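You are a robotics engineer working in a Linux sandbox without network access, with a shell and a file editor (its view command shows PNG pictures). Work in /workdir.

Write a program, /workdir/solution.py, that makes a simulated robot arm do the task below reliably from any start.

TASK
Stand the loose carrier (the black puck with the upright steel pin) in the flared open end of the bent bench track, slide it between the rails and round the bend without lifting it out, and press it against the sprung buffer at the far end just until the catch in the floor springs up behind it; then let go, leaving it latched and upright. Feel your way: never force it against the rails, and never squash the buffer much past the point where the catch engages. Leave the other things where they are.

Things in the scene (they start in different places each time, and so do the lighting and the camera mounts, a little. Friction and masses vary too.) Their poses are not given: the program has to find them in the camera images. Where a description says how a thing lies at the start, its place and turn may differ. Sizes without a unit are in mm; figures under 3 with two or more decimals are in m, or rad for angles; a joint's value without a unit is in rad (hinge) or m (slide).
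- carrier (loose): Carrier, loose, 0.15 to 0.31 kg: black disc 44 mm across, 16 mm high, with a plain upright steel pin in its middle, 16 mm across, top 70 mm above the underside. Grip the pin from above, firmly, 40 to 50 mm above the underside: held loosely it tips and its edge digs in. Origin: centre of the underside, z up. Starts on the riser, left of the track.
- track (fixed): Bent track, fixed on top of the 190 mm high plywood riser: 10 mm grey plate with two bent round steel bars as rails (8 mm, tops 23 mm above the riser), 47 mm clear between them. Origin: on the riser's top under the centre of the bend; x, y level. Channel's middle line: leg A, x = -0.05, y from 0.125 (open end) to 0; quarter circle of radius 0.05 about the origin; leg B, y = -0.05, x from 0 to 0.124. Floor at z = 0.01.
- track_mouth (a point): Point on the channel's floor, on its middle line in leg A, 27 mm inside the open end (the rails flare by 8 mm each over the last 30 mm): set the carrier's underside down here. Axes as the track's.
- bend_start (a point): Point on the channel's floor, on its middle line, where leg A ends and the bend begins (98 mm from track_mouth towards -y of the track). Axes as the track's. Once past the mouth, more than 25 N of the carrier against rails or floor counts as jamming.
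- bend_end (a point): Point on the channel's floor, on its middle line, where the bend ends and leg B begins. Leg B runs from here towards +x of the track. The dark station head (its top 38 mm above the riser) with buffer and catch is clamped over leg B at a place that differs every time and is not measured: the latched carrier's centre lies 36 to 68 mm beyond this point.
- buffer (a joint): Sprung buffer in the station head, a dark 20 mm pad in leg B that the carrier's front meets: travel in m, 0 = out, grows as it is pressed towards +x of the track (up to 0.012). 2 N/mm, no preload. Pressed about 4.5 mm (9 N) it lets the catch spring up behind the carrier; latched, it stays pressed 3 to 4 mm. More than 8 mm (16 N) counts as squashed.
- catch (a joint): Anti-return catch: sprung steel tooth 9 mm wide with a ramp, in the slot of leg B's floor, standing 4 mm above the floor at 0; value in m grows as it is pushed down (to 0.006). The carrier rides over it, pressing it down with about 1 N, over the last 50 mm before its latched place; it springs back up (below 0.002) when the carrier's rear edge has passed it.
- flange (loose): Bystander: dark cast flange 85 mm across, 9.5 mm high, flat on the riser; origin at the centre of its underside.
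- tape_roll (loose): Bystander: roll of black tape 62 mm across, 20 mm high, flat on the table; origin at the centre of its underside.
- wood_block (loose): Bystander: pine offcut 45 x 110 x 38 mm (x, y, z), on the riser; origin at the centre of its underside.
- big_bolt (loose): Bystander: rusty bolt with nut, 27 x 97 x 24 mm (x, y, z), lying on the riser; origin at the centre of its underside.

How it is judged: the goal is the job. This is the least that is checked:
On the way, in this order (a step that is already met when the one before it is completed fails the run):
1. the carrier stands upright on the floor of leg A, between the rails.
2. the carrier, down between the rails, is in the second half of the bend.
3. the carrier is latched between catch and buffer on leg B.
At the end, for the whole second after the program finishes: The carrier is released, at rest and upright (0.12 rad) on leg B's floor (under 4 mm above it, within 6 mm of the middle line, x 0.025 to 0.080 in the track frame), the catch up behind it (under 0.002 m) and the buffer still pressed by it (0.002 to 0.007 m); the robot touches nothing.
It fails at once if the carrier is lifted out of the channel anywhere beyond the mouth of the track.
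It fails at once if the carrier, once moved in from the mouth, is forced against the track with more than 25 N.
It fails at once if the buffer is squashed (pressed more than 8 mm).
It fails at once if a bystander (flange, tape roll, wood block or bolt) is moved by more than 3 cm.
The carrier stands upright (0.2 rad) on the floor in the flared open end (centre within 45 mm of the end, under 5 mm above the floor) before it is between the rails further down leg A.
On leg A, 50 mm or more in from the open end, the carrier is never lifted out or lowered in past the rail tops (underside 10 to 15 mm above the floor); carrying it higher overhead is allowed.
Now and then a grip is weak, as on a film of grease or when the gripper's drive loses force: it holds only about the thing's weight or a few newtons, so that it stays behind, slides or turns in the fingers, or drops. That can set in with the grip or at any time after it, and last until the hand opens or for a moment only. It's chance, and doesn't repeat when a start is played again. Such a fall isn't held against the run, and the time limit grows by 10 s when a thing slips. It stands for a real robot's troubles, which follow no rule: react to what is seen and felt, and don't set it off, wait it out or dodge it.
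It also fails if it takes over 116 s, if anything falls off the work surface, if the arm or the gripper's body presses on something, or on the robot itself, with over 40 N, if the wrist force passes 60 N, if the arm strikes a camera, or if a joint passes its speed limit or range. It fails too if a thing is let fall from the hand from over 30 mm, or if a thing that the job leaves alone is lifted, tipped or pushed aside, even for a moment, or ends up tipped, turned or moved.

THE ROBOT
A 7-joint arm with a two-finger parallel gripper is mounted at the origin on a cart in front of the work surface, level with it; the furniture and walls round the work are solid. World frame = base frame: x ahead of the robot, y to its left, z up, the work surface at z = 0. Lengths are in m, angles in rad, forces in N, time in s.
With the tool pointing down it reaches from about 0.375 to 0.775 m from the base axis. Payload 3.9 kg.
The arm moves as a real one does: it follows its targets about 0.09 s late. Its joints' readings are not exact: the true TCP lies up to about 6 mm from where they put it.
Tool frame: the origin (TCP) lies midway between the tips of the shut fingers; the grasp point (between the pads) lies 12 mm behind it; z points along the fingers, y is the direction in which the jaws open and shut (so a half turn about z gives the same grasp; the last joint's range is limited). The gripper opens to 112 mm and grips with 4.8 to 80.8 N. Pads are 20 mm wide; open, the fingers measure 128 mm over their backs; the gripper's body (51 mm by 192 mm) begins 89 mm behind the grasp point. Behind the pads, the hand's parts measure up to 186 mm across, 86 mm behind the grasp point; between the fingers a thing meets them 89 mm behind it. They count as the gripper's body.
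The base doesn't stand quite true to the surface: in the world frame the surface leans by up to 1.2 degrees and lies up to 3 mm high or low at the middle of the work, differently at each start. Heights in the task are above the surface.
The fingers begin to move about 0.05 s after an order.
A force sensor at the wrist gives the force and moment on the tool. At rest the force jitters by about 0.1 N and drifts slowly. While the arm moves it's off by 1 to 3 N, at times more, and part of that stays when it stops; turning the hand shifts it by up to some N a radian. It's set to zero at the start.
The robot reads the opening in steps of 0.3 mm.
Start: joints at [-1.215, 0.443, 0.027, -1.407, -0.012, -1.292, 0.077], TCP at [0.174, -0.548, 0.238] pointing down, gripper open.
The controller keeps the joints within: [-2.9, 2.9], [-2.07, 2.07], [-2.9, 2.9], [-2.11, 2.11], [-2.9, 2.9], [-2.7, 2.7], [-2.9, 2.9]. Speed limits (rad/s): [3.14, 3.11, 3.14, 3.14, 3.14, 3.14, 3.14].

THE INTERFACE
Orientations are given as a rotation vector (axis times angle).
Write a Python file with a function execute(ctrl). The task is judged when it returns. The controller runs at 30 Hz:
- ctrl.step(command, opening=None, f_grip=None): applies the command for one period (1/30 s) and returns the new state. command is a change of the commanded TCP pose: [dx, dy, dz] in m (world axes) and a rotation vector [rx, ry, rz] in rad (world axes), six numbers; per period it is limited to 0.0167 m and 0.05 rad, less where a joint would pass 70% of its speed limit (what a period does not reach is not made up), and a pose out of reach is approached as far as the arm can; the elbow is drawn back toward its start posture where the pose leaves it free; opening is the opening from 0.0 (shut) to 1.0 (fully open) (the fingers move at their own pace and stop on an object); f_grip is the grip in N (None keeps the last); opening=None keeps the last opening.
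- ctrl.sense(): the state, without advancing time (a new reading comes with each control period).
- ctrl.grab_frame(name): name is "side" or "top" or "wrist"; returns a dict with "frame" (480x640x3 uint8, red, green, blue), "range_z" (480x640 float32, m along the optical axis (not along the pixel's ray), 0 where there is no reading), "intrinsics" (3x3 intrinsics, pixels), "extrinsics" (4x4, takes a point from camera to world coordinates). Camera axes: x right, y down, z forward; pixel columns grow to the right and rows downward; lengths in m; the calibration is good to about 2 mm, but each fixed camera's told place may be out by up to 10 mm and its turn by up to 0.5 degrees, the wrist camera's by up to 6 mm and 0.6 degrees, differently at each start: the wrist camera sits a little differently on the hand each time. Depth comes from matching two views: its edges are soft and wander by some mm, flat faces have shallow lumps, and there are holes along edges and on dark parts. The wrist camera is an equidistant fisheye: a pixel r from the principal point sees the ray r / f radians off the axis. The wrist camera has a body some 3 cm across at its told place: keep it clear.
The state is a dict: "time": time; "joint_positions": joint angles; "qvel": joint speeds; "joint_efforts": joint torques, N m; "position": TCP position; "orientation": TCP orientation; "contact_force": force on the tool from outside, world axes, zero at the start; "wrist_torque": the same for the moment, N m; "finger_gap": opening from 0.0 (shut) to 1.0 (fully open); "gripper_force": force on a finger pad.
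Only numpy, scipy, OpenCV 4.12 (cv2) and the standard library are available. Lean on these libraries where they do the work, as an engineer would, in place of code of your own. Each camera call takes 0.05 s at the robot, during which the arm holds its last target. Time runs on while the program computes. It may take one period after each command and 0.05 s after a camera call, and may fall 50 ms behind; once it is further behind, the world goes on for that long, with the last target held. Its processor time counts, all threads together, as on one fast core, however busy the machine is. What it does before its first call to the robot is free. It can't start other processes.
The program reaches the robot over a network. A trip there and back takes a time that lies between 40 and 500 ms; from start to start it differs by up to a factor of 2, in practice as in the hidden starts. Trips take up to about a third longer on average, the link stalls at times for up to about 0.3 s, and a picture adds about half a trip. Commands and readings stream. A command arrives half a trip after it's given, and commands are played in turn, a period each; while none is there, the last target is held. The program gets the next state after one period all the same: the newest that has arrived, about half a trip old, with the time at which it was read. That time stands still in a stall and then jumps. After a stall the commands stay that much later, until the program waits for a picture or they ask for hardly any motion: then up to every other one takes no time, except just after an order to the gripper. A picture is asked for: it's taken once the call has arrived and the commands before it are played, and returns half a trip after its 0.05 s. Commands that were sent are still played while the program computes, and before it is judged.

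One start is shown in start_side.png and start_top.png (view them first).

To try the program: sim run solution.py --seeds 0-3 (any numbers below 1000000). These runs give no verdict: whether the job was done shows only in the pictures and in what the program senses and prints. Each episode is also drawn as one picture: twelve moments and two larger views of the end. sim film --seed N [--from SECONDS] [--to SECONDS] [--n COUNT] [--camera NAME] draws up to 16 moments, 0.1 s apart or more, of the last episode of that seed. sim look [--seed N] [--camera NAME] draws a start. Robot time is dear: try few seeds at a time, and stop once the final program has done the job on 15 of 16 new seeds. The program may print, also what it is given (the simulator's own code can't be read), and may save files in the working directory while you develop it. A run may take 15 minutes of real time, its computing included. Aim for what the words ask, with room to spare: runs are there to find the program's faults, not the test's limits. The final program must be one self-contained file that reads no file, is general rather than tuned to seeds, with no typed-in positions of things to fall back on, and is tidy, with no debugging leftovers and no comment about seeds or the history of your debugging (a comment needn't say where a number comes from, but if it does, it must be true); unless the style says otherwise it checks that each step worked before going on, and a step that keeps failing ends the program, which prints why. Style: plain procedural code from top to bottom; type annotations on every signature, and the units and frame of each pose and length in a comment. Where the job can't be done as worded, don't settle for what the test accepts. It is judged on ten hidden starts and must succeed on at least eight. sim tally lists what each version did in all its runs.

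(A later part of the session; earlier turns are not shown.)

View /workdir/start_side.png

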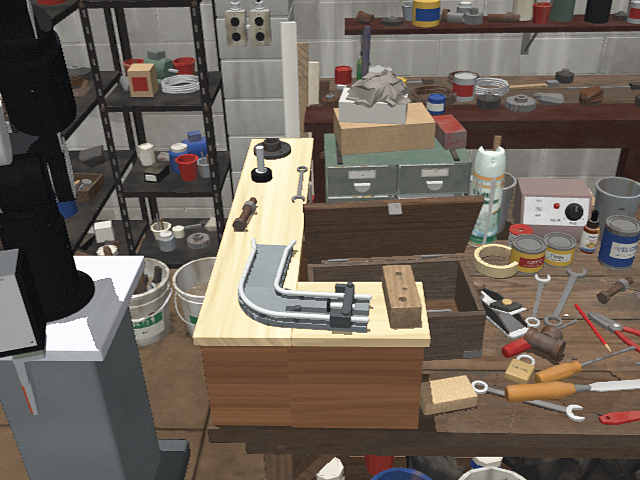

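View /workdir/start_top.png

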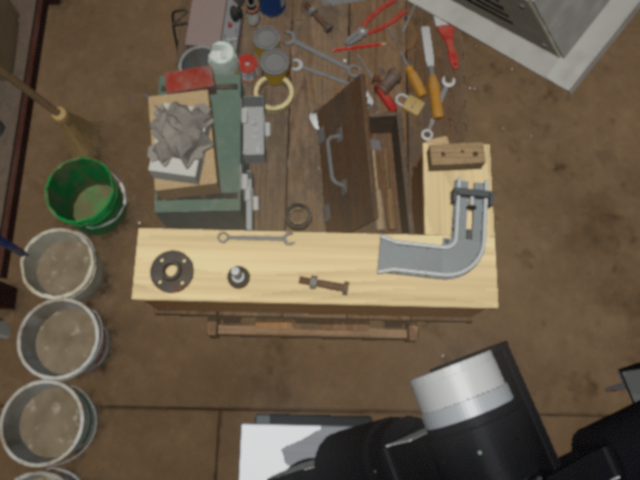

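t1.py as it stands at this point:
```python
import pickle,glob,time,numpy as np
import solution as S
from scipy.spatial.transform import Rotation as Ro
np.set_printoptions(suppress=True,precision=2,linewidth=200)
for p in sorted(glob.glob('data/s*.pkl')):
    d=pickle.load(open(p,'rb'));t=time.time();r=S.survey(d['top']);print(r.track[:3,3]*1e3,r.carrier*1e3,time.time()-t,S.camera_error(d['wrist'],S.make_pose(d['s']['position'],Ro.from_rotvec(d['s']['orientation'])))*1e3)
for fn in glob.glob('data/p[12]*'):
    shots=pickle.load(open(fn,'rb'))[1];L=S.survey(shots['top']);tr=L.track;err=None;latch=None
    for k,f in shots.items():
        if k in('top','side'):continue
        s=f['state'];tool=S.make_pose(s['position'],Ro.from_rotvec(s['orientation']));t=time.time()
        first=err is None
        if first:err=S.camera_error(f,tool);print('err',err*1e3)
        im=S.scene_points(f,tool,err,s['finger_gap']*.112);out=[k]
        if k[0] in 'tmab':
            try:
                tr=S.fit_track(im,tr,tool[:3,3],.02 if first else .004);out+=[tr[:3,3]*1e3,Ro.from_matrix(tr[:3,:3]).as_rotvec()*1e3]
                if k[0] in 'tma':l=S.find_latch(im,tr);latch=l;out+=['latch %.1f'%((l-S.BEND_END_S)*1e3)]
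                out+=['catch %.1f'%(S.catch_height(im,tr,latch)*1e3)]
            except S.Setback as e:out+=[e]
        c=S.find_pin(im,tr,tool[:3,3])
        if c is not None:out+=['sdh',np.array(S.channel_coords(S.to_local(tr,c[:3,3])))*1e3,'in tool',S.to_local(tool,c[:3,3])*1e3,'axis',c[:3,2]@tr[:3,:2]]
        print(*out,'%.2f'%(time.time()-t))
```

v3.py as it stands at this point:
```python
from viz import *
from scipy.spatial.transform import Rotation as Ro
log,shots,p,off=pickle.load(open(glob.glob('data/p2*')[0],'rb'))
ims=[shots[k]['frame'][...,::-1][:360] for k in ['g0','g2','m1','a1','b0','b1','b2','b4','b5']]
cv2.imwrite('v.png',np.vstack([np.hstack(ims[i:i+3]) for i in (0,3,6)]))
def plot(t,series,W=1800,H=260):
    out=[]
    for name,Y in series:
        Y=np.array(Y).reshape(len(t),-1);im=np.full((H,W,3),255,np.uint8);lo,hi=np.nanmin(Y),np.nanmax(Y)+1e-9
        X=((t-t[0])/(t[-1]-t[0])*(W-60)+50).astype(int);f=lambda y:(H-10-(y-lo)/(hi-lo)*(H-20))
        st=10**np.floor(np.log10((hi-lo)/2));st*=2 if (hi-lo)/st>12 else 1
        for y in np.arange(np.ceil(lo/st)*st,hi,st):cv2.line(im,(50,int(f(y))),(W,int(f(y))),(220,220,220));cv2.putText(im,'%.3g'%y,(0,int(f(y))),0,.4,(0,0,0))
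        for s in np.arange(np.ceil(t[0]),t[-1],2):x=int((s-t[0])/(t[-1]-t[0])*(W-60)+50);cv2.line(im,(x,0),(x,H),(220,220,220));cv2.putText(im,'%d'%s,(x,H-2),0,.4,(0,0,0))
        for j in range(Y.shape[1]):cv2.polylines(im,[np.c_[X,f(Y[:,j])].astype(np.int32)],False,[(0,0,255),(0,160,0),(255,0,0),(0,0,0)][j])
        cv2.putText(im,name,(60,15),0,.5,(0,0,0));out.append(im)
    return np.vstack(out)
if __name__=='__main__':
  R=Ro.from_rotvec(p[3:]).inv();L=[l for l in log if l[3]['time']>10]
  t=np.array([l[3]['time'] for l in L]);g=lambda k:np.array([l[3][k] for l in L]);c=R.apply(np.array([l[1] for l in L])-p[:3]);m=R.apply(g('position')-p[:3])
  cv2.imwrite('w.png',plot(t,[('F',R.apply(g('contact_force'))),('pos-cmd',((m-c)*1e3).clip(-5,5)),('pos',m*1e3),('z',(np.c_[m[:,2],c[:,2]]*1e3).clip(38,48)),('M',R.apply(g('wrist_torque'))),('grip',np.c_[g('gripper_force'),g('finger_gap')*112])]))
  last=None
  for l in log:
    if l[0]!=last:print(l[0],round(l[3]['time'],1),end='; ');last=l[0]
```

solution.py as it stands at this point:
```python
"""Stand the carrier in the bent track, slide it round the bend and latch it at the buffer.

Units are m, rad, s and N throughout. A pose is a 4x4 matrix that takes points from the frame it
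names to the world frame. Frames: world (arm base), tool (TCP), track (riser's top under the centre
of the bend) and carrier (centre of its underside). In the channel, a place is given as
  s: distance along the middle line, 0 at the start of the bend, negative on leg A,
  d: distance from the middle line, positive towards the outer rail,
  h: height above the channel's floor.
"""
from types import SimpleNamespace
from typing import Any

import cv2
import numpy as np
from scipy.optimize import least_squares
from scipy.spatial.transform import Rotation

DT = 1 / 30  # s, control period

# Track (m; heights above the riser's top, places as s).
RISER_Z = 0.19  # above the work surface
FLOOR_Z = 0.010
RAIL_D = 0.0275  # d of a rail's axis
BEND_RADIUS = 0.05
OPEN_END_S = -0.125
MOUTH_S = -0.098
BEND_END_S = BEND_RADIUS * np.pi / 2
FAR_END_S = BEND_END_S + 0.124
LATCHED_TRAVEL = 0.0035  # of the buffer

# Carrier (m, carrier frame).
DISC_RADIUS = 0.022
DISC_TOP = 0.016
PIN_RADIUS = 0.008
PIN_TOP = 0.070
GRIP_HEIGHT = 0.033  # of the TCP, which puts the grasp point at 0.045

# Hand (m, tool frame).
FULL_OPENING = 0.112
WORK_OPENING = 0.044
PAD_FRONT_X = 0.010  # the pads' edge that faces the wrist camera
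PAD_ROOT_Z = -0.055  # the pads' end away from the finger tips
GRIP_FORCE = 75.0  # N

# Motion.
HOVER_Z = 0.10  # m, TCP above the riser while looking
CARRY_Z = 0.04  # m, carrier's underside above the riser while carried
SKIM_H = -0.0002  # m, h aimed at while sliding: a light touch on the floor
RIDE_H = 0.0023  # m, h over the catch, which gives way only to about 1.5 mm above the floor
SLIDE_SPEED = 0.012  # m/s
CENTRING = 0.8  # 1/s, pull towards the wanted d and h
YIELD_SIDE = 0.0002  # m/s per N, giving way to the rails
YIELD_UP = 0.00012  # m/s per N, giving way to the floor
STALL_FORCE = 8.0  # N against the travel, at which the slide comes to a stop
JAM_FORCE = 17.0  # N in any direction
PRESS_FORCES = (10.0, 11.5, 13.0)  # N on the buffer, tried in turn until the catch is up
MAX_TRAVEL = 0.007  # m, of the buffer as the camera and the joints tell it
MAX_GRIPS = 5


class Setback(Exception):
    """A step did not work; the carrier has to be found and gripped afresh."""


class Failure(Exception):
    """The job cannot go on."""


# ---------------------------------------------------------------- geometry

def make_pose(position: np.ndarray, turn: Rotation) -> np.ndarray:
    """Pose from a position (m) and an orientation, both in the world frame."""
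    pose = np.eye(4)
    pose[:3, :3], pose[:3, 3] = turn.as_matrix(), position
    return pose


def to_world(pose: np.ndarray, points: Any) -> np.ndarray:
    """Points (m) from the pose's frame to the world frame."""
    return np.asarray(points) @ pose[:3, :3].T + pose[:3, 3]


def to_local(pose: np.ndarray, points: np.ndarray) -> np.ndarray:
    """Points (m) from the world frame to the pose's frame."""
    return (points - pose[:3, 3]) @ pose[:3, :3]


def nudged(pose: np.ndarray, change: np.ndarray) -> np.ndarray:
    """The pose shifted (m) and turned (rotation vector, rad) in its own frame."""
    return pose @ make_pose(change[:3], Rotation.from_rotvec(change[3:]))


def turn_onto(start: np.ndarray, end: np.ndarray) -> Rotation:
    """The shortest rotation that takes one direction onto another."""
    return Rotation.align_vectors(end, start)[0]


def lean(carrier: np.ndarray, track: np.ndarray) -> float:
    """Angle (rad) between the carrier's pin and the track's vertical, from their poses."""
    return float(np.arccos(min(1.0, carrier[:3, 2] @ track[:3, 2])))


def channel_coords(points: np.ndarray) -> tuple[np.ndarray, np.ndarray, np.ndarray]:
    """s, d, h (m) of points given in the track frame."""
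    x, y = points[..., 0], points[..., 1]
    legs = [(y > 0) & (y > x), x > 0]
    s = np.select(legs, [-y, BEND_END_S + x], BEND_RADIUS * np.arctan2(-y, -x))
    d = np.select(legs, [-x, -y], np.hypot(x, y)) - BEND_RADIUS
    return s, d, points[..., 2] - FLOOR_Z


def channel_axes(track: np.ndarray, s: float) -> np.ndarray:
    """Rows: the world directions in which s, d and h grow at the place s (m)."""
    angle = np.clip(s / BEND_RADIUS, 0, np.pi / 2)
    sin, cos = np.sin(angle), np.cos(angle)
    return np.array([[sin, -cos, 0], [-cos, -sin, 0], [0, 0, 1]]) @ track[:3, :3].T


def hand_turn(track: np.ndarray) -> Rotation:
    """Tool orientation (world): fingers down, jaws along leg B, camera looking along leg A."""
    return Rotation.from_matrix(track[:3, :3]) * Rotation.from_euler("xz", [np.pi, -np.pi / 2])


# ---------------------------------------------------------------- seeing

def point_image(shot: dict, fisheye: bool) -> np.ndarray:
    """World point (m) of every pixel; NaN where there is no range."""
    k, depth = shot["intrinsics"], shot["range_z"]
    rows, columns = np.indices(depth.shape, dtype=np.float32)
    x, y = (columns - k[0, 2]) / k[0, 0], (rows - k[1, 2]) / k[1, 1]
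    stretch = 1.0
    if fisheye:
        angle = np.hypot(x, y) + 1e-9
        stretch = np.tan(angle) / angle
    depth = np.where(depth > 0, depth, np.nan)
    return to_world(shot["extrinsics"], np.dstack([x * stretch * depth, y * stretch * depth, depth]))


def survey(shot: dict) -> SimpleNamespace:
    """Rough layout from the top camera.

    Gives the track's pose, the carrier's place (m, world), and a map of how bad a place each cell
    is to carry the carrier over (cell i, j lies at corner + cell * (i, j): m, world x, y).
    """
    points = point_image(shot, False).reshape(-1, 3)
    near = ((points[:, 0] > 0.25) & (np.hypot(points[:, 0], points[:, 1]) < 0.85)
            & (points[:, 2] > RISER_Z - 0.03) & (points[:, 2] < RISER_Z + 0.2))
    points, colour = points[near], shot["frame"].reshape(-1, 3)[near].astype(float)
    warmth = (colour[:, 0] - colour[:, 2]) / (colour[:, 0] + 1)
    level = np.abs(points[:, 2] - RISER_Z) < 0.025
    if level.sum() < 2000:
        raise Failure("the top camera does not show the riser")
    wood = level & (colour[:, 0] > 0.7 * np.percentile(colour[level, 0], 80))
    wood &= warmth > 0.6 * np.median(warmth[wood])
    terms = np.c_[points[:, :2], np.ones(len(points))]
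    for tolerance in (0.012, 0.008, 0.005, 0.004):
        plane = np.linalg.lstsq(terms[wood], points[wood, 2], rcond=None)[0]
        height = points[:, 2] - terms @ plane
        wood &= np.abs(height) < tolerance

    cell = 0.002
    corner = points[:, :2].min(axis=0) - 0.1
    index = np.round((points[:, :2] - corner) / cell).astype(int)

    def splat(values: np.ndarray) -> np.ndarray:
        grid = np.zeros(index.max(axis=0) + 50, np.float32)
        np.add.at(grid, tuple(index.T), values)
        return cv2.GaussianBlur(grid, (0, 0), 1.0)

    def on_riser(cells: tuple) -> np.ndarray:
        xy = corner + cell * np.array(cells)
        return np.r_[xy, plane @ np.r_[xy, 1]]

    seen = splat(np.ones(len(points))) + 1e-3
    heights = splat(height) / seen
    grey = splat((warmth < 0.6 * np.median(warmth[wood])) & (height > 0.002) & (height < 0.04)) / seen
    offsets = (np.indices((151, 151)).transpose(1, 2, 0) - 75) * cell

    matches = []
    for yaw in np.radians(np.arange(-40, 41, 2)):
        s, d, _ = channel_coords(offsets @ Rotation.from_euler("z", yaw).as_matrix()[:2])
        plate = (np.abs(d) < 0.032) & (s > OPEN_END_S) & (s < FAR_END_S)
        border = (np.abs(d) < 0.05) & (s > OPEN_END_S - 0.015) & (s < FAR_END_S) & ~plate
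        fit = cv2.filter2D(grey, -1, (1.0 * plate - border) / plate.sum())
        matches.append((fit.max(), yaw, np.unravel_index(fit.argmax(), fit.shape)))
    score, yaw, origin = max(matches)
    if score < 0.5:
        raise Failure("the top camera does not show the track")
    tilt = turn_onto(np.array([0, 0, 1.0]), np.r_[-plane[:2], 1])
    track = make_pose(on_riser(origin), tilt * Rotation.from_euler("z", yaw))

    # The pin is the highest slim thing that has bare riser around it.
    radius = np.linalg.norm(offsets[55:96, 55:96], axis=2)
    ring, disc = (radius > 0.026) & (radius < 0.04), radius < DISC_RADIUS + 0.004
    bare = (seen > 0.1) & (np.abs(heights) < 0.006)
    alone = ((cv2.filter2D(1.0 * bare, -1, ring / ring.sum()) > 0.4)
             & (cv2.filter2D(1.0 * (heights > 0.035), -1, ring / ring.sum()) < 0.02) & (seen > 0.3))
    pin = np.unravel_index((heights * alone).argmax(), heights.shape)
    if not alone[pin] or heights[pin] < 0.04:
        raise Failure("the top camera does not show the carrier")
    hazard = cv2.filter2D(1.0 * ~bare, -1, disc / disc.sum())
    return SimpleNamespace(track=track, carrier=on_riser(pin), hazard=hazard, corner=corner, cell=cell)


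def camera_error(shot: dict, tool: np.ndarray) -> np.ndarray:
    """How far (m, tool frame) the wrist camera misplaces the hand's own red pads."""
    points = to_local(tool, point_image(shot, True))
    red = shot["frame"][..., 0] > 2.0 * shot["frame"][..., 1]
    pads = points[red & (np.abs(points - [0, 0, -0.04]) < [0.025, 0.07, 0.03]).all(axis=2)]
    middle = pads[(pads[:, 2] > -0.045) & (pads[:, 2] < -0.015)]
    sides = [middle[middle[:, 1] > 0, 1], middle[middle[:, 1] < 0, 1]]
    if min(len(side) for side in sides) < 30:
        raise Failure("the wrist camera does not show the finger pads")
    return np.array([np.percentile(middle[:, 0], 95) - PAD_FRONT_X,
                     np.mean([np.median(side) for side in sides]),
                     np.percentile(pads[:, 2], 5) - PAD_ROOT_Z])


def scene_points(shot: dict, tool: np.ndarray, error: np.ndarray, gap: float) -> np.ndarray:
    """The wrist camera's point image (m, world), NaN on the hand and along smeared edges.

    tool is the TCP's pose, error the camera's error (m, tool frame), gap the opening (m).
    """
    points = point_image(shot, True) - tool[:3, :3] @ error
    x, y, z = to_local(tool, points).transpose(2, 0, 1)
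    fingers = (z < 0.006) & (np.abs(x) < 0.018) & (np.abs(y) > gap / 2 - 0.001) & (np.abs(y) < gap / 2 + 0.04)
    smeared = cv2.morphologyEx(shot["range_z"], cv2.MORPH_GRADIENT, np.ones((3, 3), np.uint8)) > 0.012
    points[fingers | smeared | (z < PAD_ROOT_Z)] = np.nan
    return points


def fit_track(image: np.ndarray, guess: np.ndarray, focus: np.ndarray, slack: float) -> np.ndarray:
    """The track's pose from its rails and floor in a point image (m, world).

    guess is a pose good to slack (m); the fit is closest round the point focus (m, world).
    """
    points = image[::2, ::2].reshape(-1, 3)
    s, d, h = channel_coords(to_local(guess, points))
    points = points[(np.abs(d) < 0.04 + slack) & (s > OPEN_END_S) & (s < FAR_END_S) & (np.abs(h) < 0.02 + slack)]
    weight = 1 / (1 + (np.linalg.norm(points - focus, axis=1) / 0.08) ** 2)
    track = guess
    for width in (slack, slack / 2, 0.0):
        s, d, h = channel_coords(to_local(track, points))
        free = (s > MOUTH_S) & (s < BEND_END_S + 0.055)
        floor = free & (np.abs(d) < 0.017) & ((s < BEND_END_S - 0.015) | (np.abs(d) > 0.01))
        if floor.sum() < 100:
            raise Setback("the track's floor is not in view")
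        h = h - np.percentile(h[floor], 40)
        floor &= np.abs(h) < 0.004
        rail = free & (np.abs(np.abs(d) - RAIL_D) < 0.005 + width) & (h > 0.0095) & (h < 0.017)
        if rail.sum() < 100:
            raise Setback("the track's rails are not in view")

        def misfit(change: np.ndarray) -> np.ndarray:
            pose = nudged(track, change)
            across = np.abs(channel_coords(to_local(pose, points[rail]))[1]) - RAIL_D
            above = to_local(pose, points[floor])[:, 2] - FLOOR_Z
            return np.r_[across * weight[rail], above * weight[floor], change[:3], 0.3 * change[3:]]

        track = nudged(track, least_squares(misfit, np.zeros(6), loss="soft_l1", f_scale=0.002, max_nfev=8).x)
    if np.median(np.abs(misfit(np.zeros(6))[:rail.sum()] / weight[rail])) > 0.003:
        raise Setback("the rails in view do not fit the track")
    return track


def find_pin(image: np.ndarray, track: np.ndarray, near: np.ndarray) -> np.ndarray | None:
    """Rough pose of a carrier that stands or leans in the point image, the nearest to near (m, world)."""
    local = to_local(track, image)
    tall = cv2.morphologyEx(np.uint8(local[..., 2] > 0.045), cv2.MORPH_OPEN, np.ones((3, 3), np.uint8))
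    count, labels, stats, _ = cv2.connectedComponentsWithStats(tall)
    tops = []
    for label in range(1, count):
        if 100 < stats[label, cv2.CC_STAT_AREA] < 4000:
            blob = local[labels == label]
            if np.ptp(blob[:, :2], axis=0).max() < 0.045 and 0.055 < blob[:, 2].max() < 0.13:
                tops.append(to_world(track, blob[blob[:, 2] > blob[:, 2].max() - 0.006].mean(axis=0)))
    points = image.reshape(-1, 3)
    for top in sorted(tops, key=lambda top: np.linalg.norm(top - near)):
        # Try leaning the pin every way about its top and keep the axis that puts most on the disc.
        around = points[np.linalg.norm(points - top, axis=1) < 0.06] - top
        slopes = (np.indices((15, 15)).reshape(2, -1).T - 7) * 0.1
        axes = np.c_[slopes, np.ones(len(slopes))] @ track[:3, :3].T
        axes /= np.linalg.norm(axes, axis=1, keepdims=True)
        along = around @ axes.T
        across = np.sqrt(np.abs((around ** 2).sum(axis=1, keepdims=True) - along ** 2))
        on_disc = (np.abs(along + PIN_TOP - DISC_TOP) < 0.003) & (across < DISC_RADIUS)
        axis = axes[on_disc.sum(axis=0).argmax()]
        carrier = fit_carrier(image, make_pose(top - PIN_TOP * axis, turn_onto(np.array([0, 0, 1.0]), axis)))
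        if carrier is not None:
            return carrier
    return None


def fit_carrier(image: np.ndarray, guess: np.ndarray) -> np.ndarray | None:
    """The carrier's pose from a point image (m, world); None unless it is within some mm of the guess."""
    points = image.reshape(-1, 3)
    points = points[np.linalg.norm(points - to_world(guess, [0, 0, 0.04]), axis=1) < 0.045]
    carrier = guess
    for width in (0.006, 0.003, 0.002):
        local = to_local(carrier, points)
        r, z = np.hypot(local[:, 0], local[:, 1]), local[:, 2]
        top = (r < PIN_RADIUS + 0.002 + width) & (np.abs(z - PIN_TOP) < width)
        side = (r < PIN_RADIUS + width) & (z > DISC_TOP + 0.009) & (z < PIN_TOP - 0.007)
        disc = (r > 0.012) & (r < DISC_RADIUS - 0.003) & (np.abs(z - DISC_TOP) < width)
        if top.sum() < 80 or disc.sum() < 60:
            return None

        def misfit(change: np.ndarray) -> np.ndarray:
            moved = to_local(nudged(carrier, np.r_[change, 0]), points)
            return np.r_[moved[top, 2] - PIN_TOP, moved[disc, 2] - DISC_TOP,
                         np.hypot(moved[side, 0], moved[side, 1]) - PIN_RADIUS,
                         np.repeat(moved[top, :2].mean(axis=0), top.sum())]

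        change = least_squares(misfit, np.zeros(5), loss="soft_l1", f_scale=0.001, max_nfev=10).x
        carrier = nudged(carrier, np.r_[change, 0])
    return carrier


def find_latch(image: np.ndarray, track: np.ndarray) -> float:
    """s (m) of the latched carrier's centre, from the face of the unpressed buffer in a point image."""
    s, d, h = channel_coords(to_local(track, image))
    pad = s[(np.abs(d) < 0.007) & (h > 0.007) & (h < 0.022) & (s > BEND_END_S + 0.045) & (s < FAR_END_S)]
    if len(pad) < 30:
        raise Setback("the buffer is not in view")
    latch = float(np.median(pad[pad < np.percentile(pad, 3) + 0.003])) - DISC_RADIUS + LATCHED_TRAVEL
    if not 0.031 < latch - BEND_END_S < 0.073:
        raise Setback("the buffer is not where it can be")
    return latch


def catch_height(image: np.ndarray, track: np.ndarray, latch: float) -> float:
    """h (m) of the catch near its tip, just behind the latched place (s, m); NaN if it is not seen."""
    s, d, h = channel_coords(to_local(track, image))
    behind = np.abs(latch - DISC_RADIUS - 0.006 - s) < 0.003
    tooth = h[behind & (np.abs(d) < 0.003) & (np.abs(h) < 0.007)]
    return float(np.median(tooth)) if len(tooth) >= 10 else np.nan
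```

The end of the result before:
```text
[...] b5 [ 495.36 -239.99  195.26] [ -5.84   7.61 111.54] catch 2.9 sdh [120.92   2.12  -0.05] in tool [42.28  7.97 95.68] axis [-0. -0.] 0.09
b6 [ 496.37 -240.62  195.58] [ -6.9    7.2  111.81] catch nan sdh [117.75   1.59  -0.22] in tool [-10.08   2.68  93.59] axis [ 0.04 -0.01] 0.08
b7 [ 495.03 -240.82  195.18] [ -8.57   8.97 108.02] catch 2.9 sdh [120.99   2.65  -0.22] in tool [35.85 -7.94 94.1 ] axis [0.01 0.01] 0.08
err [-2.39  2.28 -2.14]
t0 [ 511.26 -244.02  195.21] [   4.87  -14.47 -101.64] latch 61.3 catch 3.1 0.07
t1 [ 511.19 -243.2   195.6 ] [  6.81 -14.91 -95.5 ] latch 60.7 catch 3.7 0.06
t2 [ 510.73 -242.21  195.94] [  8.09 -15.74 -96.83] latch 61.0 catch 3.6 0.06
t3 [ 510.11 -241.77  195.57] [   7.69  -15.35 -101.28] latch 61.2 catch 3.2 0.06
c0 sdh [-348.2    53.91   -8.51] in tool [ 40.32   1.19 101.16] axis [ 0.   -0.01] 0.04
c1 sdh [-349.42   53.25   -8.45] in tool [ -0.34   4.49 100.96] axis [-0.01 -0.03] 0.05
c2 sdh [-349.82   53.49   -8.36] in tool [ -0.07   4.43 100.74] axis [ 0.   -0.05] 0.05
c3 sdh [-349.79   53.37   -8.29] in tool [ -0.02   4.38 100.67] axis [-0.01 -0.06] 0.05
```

```bash
cd /workdir; python3 - <<'E'
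s=open('solution.py').read()
def rep(a,b):
    global s
    assert s.count(a)==1,a
    s=s.replace(a,b)
rep('''            moved = to_local(nudged(carrier, np.r_[change, 0]), points)
            return np.r_[moved[top, 2] - PIN_TOP, moved[disc, 2] - DISC_TOP,
                         np.hypot(moved[side, 0], moved[side, 1]) - PIN_RADIUS,
                         np.repeat(moved[top, :2].mean(axis=0), top.sum())]

        change = least_squares(misfit, np.zeros(5), loss="soft_l1", f_scale=0.001, max_nfev=10).x
        carrier = nudged(carrier, np.r_[change, 0])
''','''            # Seen at a grazing angle the pin's side is displaced (change[5:]): only its slope counts.
            moved = to_local(nudged(carrier, np.r_[change[:5], 0]), points)
            return np.r_[moved[top, 2] - PIN_TOP, moved[disc, 2] - DISC_TOP,
                         np.linalg.norm(moved[side, :2] - change[5:], axis=1) - PIN_RADIUS,
                         np.repeat(moved[top, :2].mean(axis=0), top.sum()), change[5:]]

        change = least_squares(misfit, np.zeros(7), loss="soft_l1", f_scale=0.001, max_nfev=10).x
        carrier = nudged(carrier, np.r_[change[:5], 0])
''')
rep('''def fit_track(image: np.ndarray, guess: np.ndarray, focus: np.ndarray, slack: float) -> np.ndarray:''','''def fit_track(image: np.ndarray, guess: np.ndarray, slack: float, carrier: np.ndarray | None) -> np.ndarray:''')
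rep('''    guess is a pose good to slack (m); the fit is closest round the point focus (m, world).
''','''    guess is a pose good to slack (m). Given the carrier's pose, the guess is only shifted, so as to
    fit best round the carrier: little of the track is in view then.
''')
rep('''    weight = 1 / (1 + (np.linalg.norm(points - focus, axis=1) / 0.08) ** 2)
''','''    weight, unknowns = np.ones(len(points)), 6
    if carrier is not None:
        distance = np.linalg.norm(to_local(carrier, points)[:, :2], axis=1)
        clear = distance > DISC_RADIUS + 0.001
        points, weight, unknowns = points[clear], 1 / (1 + (distance[clear] / 0.08) ** 2), 3
''')
rep('''            pose = nudged(track, change)
''','''            pose = nudged(track, np.pad(change, (0, 6 - unknowns)))
''')
rep('''            return np.r_[across * weight[rail], above * weight[floor], change[:3], 0.3 * change[3:]]

        track = nudged(track, least_squares(misfit, np.zeros(6), loss="soft_l1", f_scale=0.002, max_nfev=8).x)
    if np.median(np.abs(misfit(np.zeros(6))[:rail.sum()] / weight[rail])) > 0.003:''','''            return np.r_[across * weight[rail], above * weight[floor], change[:3]]

        change = least_squares(misfit, np.zeros(unknowns), loss="soft_l1", f_scale=0.002, max_nfev=8).x
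        track = nudged(track, np.pad(change, (0, 6 - unknowns)))
    if np.median(np.abs(misfit(np.zeros(unknowns))[:rail.sum()] / weight[rail])) > 0.003:''')
rep("axis=0).max() < 0.045 and","axis=0).max() < 0.05 and")
rep('''    hazard = cv2.filter2D(1.0 * ~bare, -1, disc / disc.sum())
''','''    beyond_edge = (seen < 0.1) | (heights < -0.006)
    hazard = cv2.filter2D(1.0 * ~bare + 2.0 * beyond_edge, -1, disc / disc.sum())
''')
s+='''

def in_channel(carrier: np.ndarray, track: np.ndarray) -> bool:
    """Whether the carrier (pose) stands on the floor between the rails of the track (pose)."""
    s, d, h = channel_coords(to_local(track, carrier[:3, 3]))
    return bool(OPEN_END_S + 0.005 < s < FAR_END_S and abs(d) < 0.008 and h < 0.006 and lean(carrier, track) < 0.2)


def is_latched(image: np.ndarray, carrier: np.ndarray, job: SimpleNamespace) -> bool:
    """Whether the carrier (pose) is in its latched place, the catch up behind it in the point image."""
    past = channel_coords(to_local(job.track, carrier[:3, 3]))[0] - job.latch
    if not in_channel(carrier, job.track) or abs(past) > 0.005:
        return False
    catch = catch_height(image, job.track, job.latch)
    return bool(past > -0.0018 if np.isnan(catch) else catch > 0.0022)


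# ---------------------------------------------------------------- moving
# arm: ctrl, its newest state, the commanded TCP position (m, world) and turn, the wrist camera's
# error (m, tool frame), the force reading that counts as none (N, world), and where the held
# carrier's origin is (m, tool frame; None with an empty hand).

def tool_pose(arm: SimpleNamespace) -> np.ndarray:
    """The TCP's pose as last read."""
    return make_pose(arm.state["position"], Rotation.from_rotvec(arm.state["orientation"]))


def gap(arm: SimpleNamespace) -> float:
    """The opening of the fingers (m)."""
    return arm.state["finger_gap"] * FULL_OPENING


def force(arm: SimpleNamespace) -> np.ndarray:
    """Contact force on the hand and what it holds (N, world)."""
    return arm.state["contact_force"] - arm.zero


def step(arm: SimpleNamespace, position: np.ndarray, turn: Rotation, **gripper: float) -> None:
    """Command a TCP position (m, world) and turn for one period, and watch for the pin getting away."""
    arm.state = arm.ctrl.step(np.r_[position - arm.position, (turn * arm.turn.inv()).as_rotvec()], **gripper)
    arm.position, arm.turn = position, turn
    if arm.held is not None and abs(gap(arm) - 2 * PIN_RADIUS) > 0.003:
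        raise Setback("the pin is no longer tight between the fingers")


def wait(arm: SimpleNamespace, seconds: float, **gripper: float) -> np.ndarray:
    """Stand still; gives the mean force reading (N, world) towards the end."""
    readings = []
    for _ in range(round(seconds / DT)):
        step(arm, arm.position, arm.turn, **gripper)
        readings.append(arm.state["contact_force"])
    return np.mean(readings[-4:], axis=0)


def bow_shape(progress: Any) -> Any:
    """Share of a sideways detour at a progress of 0 to 1 along the way."""
    return 1 - (2 * progress - 1) ** 4


def move(arm: SimpleNamespace, goal: np.ndarray, turn: Rotation, speed: float,
         limit: float = 12.0, bow: Any = 0.0) -> None:
    """Move the TCP smoothly to goal (m, world) and turn, at a mean speed (m/s).

    It stops at a force above limit (N). bow is a detour from the straight line (m, world).
    """
    start, start_turn = arm.position, arm.turn
    spin = (turn * start_turn.inv()).as_rotvec()
    length = np.linalg.norm(goal - start) + 2 * np.linalg.norm(bow)
    steps = round(max(length / speed, np.linalg.norm(spin) / 0.5, 0.3) / DT)
    for progress in (1 - np.cos(np.linspace(0, np.pi, steps + 1)[1:])) / 2:
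        step(arm, start + progress * (goal - start) + bow_shape(progress) * bow,
             Rotation.from_rotvec(progress * spin) * start_turn)
        if np.linalg.norm(force(arm)) > limit:
            raise Setback("the hand met something on its way")


def look(arm: SimpleNamespace) -> np.ndarray:
    """The wrist camera's point image (m, world), taken at rest."""
    wait(arm, 0.25)
    shot = arm.ctrl.grab_frame("wrist")
    arm.state = arm.ctrl.sense()
    if arm.camera_error is None:
        arm.camera_error = camera_error(shot, tool_pose(arm))
    return scene_points(shot, tool_pose(arm), arm.camera_error, gap(arm))


def held_place(arm: SimpleNamespace, job: SimpleNamespace) -> tuple[np.ndarray, np.ndarray, np.ndarray]:
    """s, d, h (m) of the held carrier's underside, by the joints' readings."""
    return channel_coords(to_local(job.track, to_world(tool_pose(arm), arm.held)))


def check_hold(arm: SimpleNamespace, job: SimpleNamespace) -> tuple[np.ndarray, np.ndarray]:
    """See that the carrier still sits in the hand as gripped; gives the point image and its pose."""
    image = look(arm)
    tool = tool_pose(arm)
    carrier = fit_carrier(image, nudged(tool, np.r_[arm.held, np.pi, 0, 0]))
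    if carrier is None:
        raise Setback("the carrier has slipped in the fingers")
    held = to_local(tool, carrier[:3, 3])
    if np.abs(held - [0, 0, GRIP_HEIGHT]).max() > 0.004 or lean(carrier, job.track) > 0.07:
        raise Setback("the carrier has shifted in the fingers")
    arm.held = held
    return image, carrier


def wanted_height(job: SimpleNamespace, s: float) -> float:
    """h (m) for the carrier at s (m): on the floor, then on the catch from the foot of its ramp on."""
    return float(np.interp(s - job.latch, [-0.063, -0.053], [SKIM_H, RIDE_H]))


def feel(arm: SimpleNamespace, job: SimpleNamespace, shift: np.ndarray, height: float) -> float:
    """One period in the channel: move by shift (m, world), keeping to the middle line and to
    h = height (m) but giving way to rails and floor. Gives the force against the travel (N).
    """
    s, d, h = held_place(arm, job)
    axes = channel_axes(job.track, s)
    along, side, up = axes @ force(arm)
    if np.linalg.norm(force(arm)) > JAM_FORCE:
        raise Setback("the carrier is jamming")
    if arm.state["gripper_force"] < GRIP_FORCE / 3:
        raise Setback("the grip has gone weak")
    drift = np.array([0, YIELD_SIDE * side - CENTRING * d, YIELD_UP * max(up, 0) + CENTRING * (height - h)])
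    step(arm, arm.position + shift + DT * np.clip(drift, -0.003, 0.003) @ axes, arm.turn)
    return float(-along)


# ---------------------------------------------------------------- the job, step by step
# job: the track's pose, s of the latched place (m), where to look for the carrier (m, world), and
# the top camera's layout.

def hover_point(job: SimpleNamespace, point: np.ndarray) -> np.ndarray:
    """The TCP position (m, world) at looking height straight above a point (m, world)."""
    return to_world(job.track, np.r_[to_local(job.track, point)[:2], HOVER_Z])


def find_track(arm: SimpleNamespace) -> SimpleNamespace:
    """Survey the riser, then measure the track and its buffer from close by."""
    layout = survey(arm.ctrl.grab_frame("top"))
    job = SimpleNamespace(track=layout.track, latch=None, near=layout.carrier, layout=layout)
    view = to_world(job.track, [-0.02, 0.06, HOVER_Z])
    wait(arm, DT, opening=WORK_OPENING / FULL_OPENING)
    move(arm, np.r_[arm.position[:2], view[2]], arm.turn, 0.12)
    move(arm, view, hand_turn(job.track), 0.2)
    for _ in range(3):
        try:
            image = look(arm)
            job.track = fit_track(image, fit_track(image, layout.track, 0.02, None), 0.004, None)
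            job.latch = find_latch(image, job.track)
            job.near = layout.carrier + job.track[:3, 3] - layout.track[:3, 3]
            return job
        except Setback as setback:
            print(f"looking again: {setback}")
            move(arm, arm.position - 0.015 * job.track[:3, 1], arm.turn, 0.1)
    raise Failure("the wrist camera cannot measure the track")


def find_carrier(arm: SimpleNamespace, job: SimpleNamespace) -> tuple[np.ndarray, np.ndarray]:
    """Look for the free carrier from above; gives the point image and its pose."""
    for back in (0.025, 0.09, 0.16, -0.04):  # m towards +y of the track, as the camera looks to -y
        move(arm, hover_point(job, job.near + back * job.track[:3, 1]), hand_turn(job.track), 0.18)
        image = look(arm)
        carrier = find_pin(image, job.track, job.near)
        if carrier is not None:
            job.near = carrier[:3, 3]
            if in_channel(carrier, job.track):
                job.track = fit_track(image, job.track, 0.004, carrier)
            return image, carrier
    raise Failure("no standing carrier is to be seen")


def grip(arm: SimpleNamespace, job: SimpleNamespace, carrier: np.ndarray) -> None:
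    """Grip the pin of the carrier (pose) from above."""
    top, axis = to_world(carrier, [0, 0, PIN_TOP]), job.track[:3, 2]
    if lean(carrier, job.track) > 0.1 and not in_channel(carrier, job.track):
        axis = carrier[:3, 2]
    turn = turn_onto(job.track[:3, 2], axis) * hand_turn(job.track)
    move(arm, top + 0.015 * axis, turn, 0.08)
    move(arm, top - (PIN_TOP - GRIP_HEIGHT) * axis, turn, 0.05, limit=8.0)
    arm.zero = wait(arm, 0.4) - [0, 0, 2.3]  # N, about the carrier's weight
    for _ in range(60):
        wait(arm, DT, opening=0.0, f_grip=GRIP_FORCE)
        if arm.state["gripper_force"] > 0.8 * GRIP_FORCE:
            break
    else:
        raise Setback("the fingers do not grip firmly")
    arm.held = np.array([0, 0, GRIP_HEIGHT])
    wait(arm, 0.1)


def safest_bow(job: SimpleNamespace, start: np.ndarray, goal: np.ndarray) -> np.ndarray:
    """The detour (m, world) between two points (m, world) that stays most over bare riser."""
    layout = job.layout
    progress = np.linspace(0, 1, 60)[:, None]
    line = start + progress * (goal - start) + layout.track[:3, 3] - job.track[:3, 3]

    def cost(bow: np.ndarray) -> float:
        path = (line + bow_shape(progress) * bow)[:, :2]
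        cells = np.clip(np.round((path - layout.corner) / layout.cell), 0, np.array(layout.hazard.shape) - 1)
        return (layout.hazard[tuple(cells.astype(int).T)][1:] + 0.05) @ np.linalg.norm(np.diff(path, axis=0), axis=1)

    return min((side * job.track[:3, 0] for side in np.linspace(-0.06, 0.06, 25)), key=cost)


def stand_in_mouth(arm: SimpleNamespace, job: SimpleNamespace) -> None:
    """Lift the gripped carrier, carry it to the mouth and stand it on the floor there."""
    up, upright = job.track[:3, 2], hand_turn(job.track)
    start = to_world(job.track, np.r_[to_local(job.track, arm.position)[:2], CARRY_Z + GRIP_HEIGHT])
    move(arm, start, arm.turn, 0.05)
    if (upright * arm.turn.inv()).magnitude() > 0.01:
        move(arm, start, upright, 0.05)
    check_hold(arm, job)
    if arm.state["gripper_force"] < GRIP_FORCE / 3:
        raise Setback("the grip has gone weak")

    goal = to_world(job.track, [-BEND_RADIUS, -MOUTH_S, CARRY_Z + GRIP_HEIGHT])
    move(arm, goal, upright, 0.12, bow=safest_bow(job, start, goal))
    wait(arm, 0.2)
    image, carrier = check_hold(arm, job)
    job.track = fit_track(image, job.track, 0.004, carrier)
    arm.zero = wait(arm, 0.15)

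    for height, speed in ((0.015, 0.03), (0.0015, 0.009)):  # h (m) over the rails, then over the floor; m/s
        mouth = to_world(job.track, [-BEND_RADIUS, -MOUTH_S, FLOOR_Z + height])
        move(arm, arm.position + mouth - to_world(tool_pose(arm), arm.held), upright, speed, limit=6.0)
        wait(arm, 0.5)
    while force(arm) @ up < 1.5:
        height = held_place(arm, job)[2]
        if height < -0.003:
            raise Setback("no floor is felt in the mouth")
        feel(arm, job, -0.0012 * DT * up, height)
    if held_place(arm, job)[2] > 0.003:
        raise Setback("the carrier came down on something above the floor")


def slide_to(arm: SimpleNamespace, job: SimpleNamespace, goal: float, top_speed: float) -> float:
    """Slide the carrier forward to s = goal (m) at up to top_speed (m/s); gives its usual drag (N)."""
    s, speed, drags = float(held_place(arm, job)[0]), 0.0, [0.0]
    for _ in range(round((2 * max(goal - s, 0) / top_speed + 3) / DT)):
        if s >= goal:
            return float(np.median(drags))
        easy = top_speed * np.clip(1.2 * (1 - drags[-1] / STALL_FORCE), 0, 1)
        speed = min(easy, speed + 0.04 * DT, 0.002 + 4 * (goal - s))
        rise = wanted_height(job, s + speed * DT) - wanted_height(job, s)
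        shift = np.array([speed * DT, 0, rise]) @ channel_axes(job.track, s + speed * DT / 2)
        drags.append(feel(arm, job, shift, wanted_height(job, held_place(arm, job)[0])))
        s += speed * DT
    raise Setback("the carrier does not slide on")


def slide_to_buffer(arm: SimpleNamespace, job: SimpleNamespace) -> None:
    """Slide down leg A and round the bend, stopping on the way to check the hold and the rails."""
    for stop in (-0.05, 0.0, BEND_END_S / 2, BEND_END_S, job.latch - 0.016):
        if held_place(arm, job)[0] < stop - 0.005:
            slide_to(arm, job, stop, SLIDE_SPEED)
            image, carrier = check_hold(arm, job)
            job.track = fit_track(image, job.track, 0.002, carrier)
            if not in_channel(carrier, job.track):
                raise Setback("the carrier is not down between the rails")
            if stop == 0.0:
                job.latch = find_latch(image, job.track)


def press_home(arm: SimpleNamespace, job: SimpleNamespace) -> None:
    """Press the buffer until the catch is up behind the carrier, and rest the carrier against it."""
    forward, _, up = channel_axes(job.track, job.latch)
    touch = job.latch - LATCHED_TRAVEL
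    drag = np.clip(slide_to(arm, job, touch - 0.003, 0.007), -2.0, 2.0)
    for press in PRESS_FORCES:
        push = 0.0
        for _ in range(round(12 / DT)):
            if push >= press or held_place(arm, job)[0] > touch + MAX_TRAVEL:
                break
            speed = np.clip(0.0006 * (press - push), 0.0008, 0.004)
            push = 0.6 * push + 0.4 * (feel(arm, job, speed * DT * forward, RIDE_H) - drag)

        # Once past the catch the carrier is free to come down; then the catch takes the buffer's load.
        for height in np.linspace(RIDE_H, 0.0007, 24):
            feel(arm, job, (0.0007 - RIDE_H) / 24 * up, height)
        for _ in range(round(4 / DT)):
            if feel(arm, job, -0.003 * DT * forward, 0.0007) < 3.5:
                break
        for _ in range(round(0.8 / DT)):
            feel(arm, job, np.zeros(3), SKIM_H)
        if is_latched(*check_hold(arm, job), job):
            return
        print(f"the catch is not up after pressing with {press:.1f} N")
    raise Setback("the catch does not spring up")


def let_go(arm: SimpleNamespace, job: SimpleNamespace) -> None:
    """Set down what is in the fingers, open them and rise clear."""
    holding, arm.held = arm.held is not None, None
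    if holding:
        job.near = to_world(tool_pose(arm), [0, 0, GRIP_HEIGHT])
        s, d, h = channel_coords(to_local(job.track, job.near))
        drop = h if s > OPEN_END_S and abs(d) < 0.04 else h + FLOOR_Z
        if drop > 0.005 and gap(arm) > PIN_RADIUS:
            # A light grip lets the pin slide up between the pads if the carrier lands early.
            wait(arm, 0.2, f_grip=8.0)
            move(arm, arm.position - (drop - 0.001) * job.track[:3, 2], arm.turn, 0.025, limit=35.0)
    for _ in range(60):
        wait(arm, DT, opening=WORK_OPENING / FULL_OPENING, f_grip=GRIP_FORCE)
        if gap(arm) > WORK_OPENING - 0.003:
            break
    else:
        raise Failure("the fingers do not open")
    arm.zero = wait(arm, 0.3)
    rise = HOVER_Z - to_local(job.track, arm.position)[2]
    move(arm, arm.position - rise * arm.turn.apply([0, 0, 1]), arm.turn, 0.06)


def execute(ctrl: Any) -> None:
    """Do the job; after any setback, find the carrier again and go on from where it is."""
    state = ctrl.sense()
    arm = SimpleNamespace(ctrl=ctrl, state=state, position=np.array(state["position"]),
                          turn=Rotation.from_rotvec(state["orientation"]),
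                          camera_error=None, zero=np.zeros(3), held=None)
    try:
        job = find_track(arm)
        image, carrier = find_carrier(arm, job)
        for _ in range(MAX_GRIPS):
            try:
                grip(arm, job, carrier)
                if in_channel(carrier, job.track):
                    check_hold(arm, job)
                else:
                    stand_in_mouth(arm, job)
                slide_to_buffer(arm, job)
                press_home(arm, job)
            except Setback as setback:
                print(f"at {arm.state['time']:.1f} s: {setback}; gripping afresh")
            let_go(arm, job)
            image, carrier = find_carrier(arm, job)
            if is_latched(image, carrier, job):
                print(f"done at {arm.state['time']:.1f} s: the carrier stands latched and released")
                return
        raise Failure(f"the carrier is not latched after {MAX_GRIPS} grips")
    except (Setback, Failure) as reason:
        print(f"stopped: {reason}")
'''
open('solution.py','w').write(s)
t=open('t1.py').read()
t=t.replace("        if k[0] in 'tmab':","        c=S.find_pin(im,tr,tool[:3,3])\n        if k[0] in 'tmab':").replace("S.fit_track(im,tr,tool[:3,3],.02 if first else .004)","S.fit_track(im,tr,.02 if first else .004,c)")
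t+='''
import cv2
from types import SimpleNamespace as NS
ims=[]
for p in sorted(glob.glob('data/s*.pkl')):
    L=S.survey(pickle.load(open(p,'rb'))['top']);job=NS(track=L.track,layout=L);g=S.to_world(L.track,[-.05,.098,0]);b=S.safest_bow(job,L.carrier,g)
    u=np.linspace(0,1,60)[:,None];path=L.carrier+u*(g-L.carrier)+S.bow_shape(u)*b
    im=cv2.cvtColor((L.hazard*255).clip(0,255).astype(np.uint8),cv2.COLOR_GRAY2BGR);c=((path[:,:2]-L.corner)/L.cell).astype(np.int32)
    cv2.polylines(im,[c[:,::-1].copy()],False,(0,0,255));i,j=c[-1];ims.append(cv2.resize(im[i-50:i+50,j-100:j+250],None,fx=2,fy=2))
cv2.imwrite('v.png',np.vstack(ims))
'''
open('t1.py','w').write(t)
E
OMP_NUM_THREADS=1 OPENBLAS_NUM_THREADS=1 python3 t1.py
cat > harness.py <<'E'

# ---- development harness (appended to a copy of the solution) ----
import pickle as _pk, sys as _sys
_execute=execute
_FAULT=None
class _P:
    def __init__(s,c):s.c=c;s.log=[];s.shots=[];s.ev=[];s.job=None;s.arm=None;s.ft=None
    def sense(s):return s.c.sense()
    def step(s,cmd,**k):
        f=_sys._getframe(1);names=[]
        while f:
            names.append(f.f_code.co_name)
            if 'job' in f.f_locals:s.job=f.f_locals['job']
            if 'arm' in f.f_locals:s.arm=f.f_locals['arm']
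            if f.f_code.co_name=='execute':break
            f=f.f_back
        if _FAULT:k=_FAULT(s,names,k)
        st=s.c.step(cmd,**k);a=s.arm;sdh=[np.nan]*3;F=force(a)
        if a.held is not None:
            sdh=[float(x) for x in held_place(a,s.job)];F=channel_axes(s.job.track,sdh[0])@F
        s.log.append((names[-2],a.state,np.array(a.position),sdh,F,s.job.latch if s.job else None));return st
    def grab_frame(s,n):
        f=s.c.grab_frame(n);s.shots.append((n,dict(f),s.c.sense()));return f
def execute(ctrl):
    p=_P(ctrl);g=globals();ch,il=check_hold,is_latched
    def ch2(arm,job):
        im,c=ch(arm,job);p.ev.append('t%.1f held %s lean %.3f sdh %s'%(arm.state['time'],(arm.held*1e3).round(1),lean(c,job.track),(np.array(held_place(arm,job))*1e3).round(1)));return im,c
    def il2(im,c,job):
        r=il(im,c,job);s,d,h=channel_coords(to_local(job.track,c[:3,3]))
        print('  latched?',r,'past %.1f d %.1f h %.1f lean %.3f catch %.1f x %.1f'%((s-job.latch)*1e3,d*1e3,h*1e3,lean(c,job.track),catch_height(im,job.track,job.latch)*1e3,(job.latch-BEND_END_S)*1e3));return r
    g['check_hold'],g['is_latched']=ch2,il2
    try:_execute(p)
    finally:
        g['check_hold'],g['is_latched']=ch,il
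        key=int(abs(p.shots[0][1]['extrinsics'][0,3])*1e6)
        def pk(t,fn):
            v=[fn(l) for l in p.log if l[0] in t and np.isfinite(l[3][0])];return max(v) if v else np.nan
        print('  key',key,'cam',(p.arm.camera_error*1e3).round(1),'peak N: mouth %.1f slide %.1f press along %.1f total %.1f travel %.1f hmax %.1f'%(pk(['stand_in_mouth'],lambda l:np.linalg.norm(l[4])),pk(['slide_to_buffer'],lambda l:np.linalg.norm(l[4])),pk(['press_home'],lambda l:-l[4][0]),pk(['press_home'],lambda l:np.linalg.norm(l[4])),pk(['press_home'],lambda l:(l[3][0]-l[5]+.0035)*1e3),pk(['slide_to_buffer','press_home'],lambda l:l[3][2]*1e3)))
        _pk.dump((p.log,p.shots,p.ev),open('data/r%d.pkl'%key,'wb'))
E
cat > show.py <<'E'
import sys,pickle,numpy as np,cv2
src=open('v3.py').read();exec(src[src.index('def plot'):src.index("if __name__")])
log,shots,ev=pickle.load(open('data/r%s.pkl'%sys.argv[1],'rb'));print('\n'.join(ev))
t0,t1=(float(sys.argv[2]),float(sys.argv[3])) if len(sys.argv)>2 else (8,200)
L=[l for l in log if t0<l[1]['time']<t1];t=np.array([l[1]['time'] for l in L]);sdh=np.nan_to_num(np.array([l[3] for l in L]))*1e3
cv2.imwrite('w.png',plot(t,[('F along/side/up',[l[4] for l in L]),('d,h',sdh[:,1:].clip(-4,4)),('s',sdh[:,0]),('s-touch',(sdh[:,0]-np.array([(l[5] or 0)*1e3 for l in L])+3.5).clip(-3,9)),('grip',[[l[1]['gripper_force'],l[1]['finger_gap']*112] for l in L])],H=230))
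ims=[cv2.putText(f['frame'][60:360,110:490,::-1].copy(),'%.1f'%s['time'],(5,20),0,.7,(0,0,255),2) for n,f,s in shots if n=='wrist' and t0<s['time']<t1]
while len(ims)%5:ims.append(ims[0]*0)
cv2.imwrite('v.png',np.vstack([np.hstack(ims[i:i+5]) for i in range(0,len(ims),5)]))
E
```

View /workdir/v.png

```text
[ 508.35 -244.36  194.51] [446.35 115.64 198.88] 0.37862205505371094 [-3.25  1.91 -1.49]
[ 492.11 -241.81  193.16] [450.11  82.19 198.45] 0.3849160671234131 [-4.49  1.47  2.18]
[ 484.05 -227.84  184.47] [438.05 116.16 186.66] 0.39964985847473145 [-2.74 -3.75  0.39]
[ 498.21 -251.41  186.45] [424.21 -41.41 184.69] 0.34920430183410645 [-0.07  0.31 -1.43]
err [-1.93 -3.43 -0.24]
t1 [ 494.04 -239.09  195.78] [-4.21  7.49 91.02] latch 45.0 catch 3.6 0.12
c0 sdh [-348.65  -32.71   -9.06] in tool [50.97 -2.76 92.02] axis [-0.01 -0.01] 0.11
g0 sdh [-346.96  -32.05   -9.18] in tool [ 0.37 -1.18 32.6 ] axis [-0.   -0.01] 0.16
g1 sdh [-347.05  -32.49   -9.  ] in tool [ 0.63 -0.11 33.35] axis [-0.   -0.01] 0.13
g2 sdh [-347.02  -32.16   36.22] in tool [ 0.36 -0.04 33.48] axis [-0.   -0.01] 0.12
m0 [ 493.37 -238.69  195.72] [-4.21  7.49 91.02] latch 45.5 catch 3.3 sdh [-97.1   -1.25   4.57] in tool [ 0.41 -0.61 33.11] axis [-0.   -0.01] 0.17
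m1 [ 493.42 -238.59  195.75] [-4.21  7.49 91.02] latch 45.9 catch 3.3 sdh [-97.03  -0.96   0.15] in tool [ 0.34 -0.1  33.29] axis [-0.   -0.01] 0.16
a0 [ 493.48 -239.26  195.78] [-4.21  7.49 91.02] latch 45.9 catch 3.7 sdh [-50.23  -0.99   0.07] in tool [ 0.15 -0.08 33.34] axis [-0.   -0.01] 0.16
a1 [ 493.65 -240.    195.76] [-4.21  7.49 91.02] latch 45.6 catch 3.6 sdh [-0.67 -1.35 -0.  ] in tool [ 0.76 -0.2  33.37] axis [-0.   -0.01] 0.16
b0 [ 494.62 -240.32  195.35] [-4.21  7.49 91.02] catch nan sdh [95.52  2.28  1.81] in tool [ 0.51  0.16 33.36] axis [ 0.   -0.01] 0.14
b1 [ 495.23 -240.21  195.2 ] [-4.21  7.49 91.02] catch 3.7 sdh [125.13   1.86   0.35] in tool [ 0.18  0.73 33.4 ] axis [ 0.02 -0.02] 0.15
b2 [ 495.3  -240.1   195.18] [-4.21  7.49 91.02] catch 3.6 sdh [125.32   1.87   0.21] in tool [ 0.3   0.16 33.3 ] axis [ 0.01 -0.02] 0.16
b3 [ 494.98 -239.79  195.18] [-4.21  7.49 91.02] catch 2.5 sdh [122.42   2.35  -0.05] in tool [ 3.57  7.83 34.05] axis [-0.  0.] 0.15
b4 [ 495.06 -239.94  195.33] [-4.21  7.49 91.02] catch 2.2 sdh [122.5    2.05  -0.01] in tool [ 3.23  7.66 93.97] axis [ 0. -0.] 0.12
b5 [ 494.92 -239.57  195.28] [-4.21  7.49 91.02] catch 2.4 sdh [122.39   1.69   0.  ] in tool [42.29  7.97 95.68] axis [-0. -0.] 0.12
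b6 [ 496.17 -240.26  195.67] [-4.21  7.49 91.02] catch nan sdh [121.18   1.7   -0.36] in tool [-7.88  3.25 93.79] axis [0.01 0.  ] 0.14
b7 [ 494.56 -240.51  195.3 ] [-4.21  7.49 91.02] catch 2.5 sdh [122.49   1.92  -0.21] in tool [36.16 -7.79 94.13] axis [0.01 0.01] 0.14
err [-2.39  2.28 -2.14]
t0 [ 511.53 -244.04  195.24] [  5.5  -14.96 -98.8 ] latch 60.9 catch 3.1 0.08
t1 [ 511.25 -243.01  195.61] [  6.87 -15.29 -95.94] latch 60.7 catch 3.8 0.07
t2 [ 510.7  -241.97  195.94] [  7.89 -15.75 -97.07] latch 61.1 catch 3.5 0.07
t3 [ 510.11 -241.42  195.58] [   8.19  -16.16 -101.91] latch 61.4 catch 3.1 0.07
c0 sdh [-347.79   54.09   -8.62] in tool [ 40.32   1.19 101.16] axis [ 0.01 -0.01] 0.09
c1 sdh [-346.57   52.94   -8.74] in tool [  2.09   3.99 101.15] axis [-0.01  0.  ] 0.10
c2 sdh [-346.04   53.77   -8.68] in tool [  3.3    4.52 100.98] axis [ 0.   -0.01] 0.11
c3 sdh [-345.84   53.68   -8.64] in tool [  3.52   4.49 100.95] axis [-0.01 -0.01] 0.10
```

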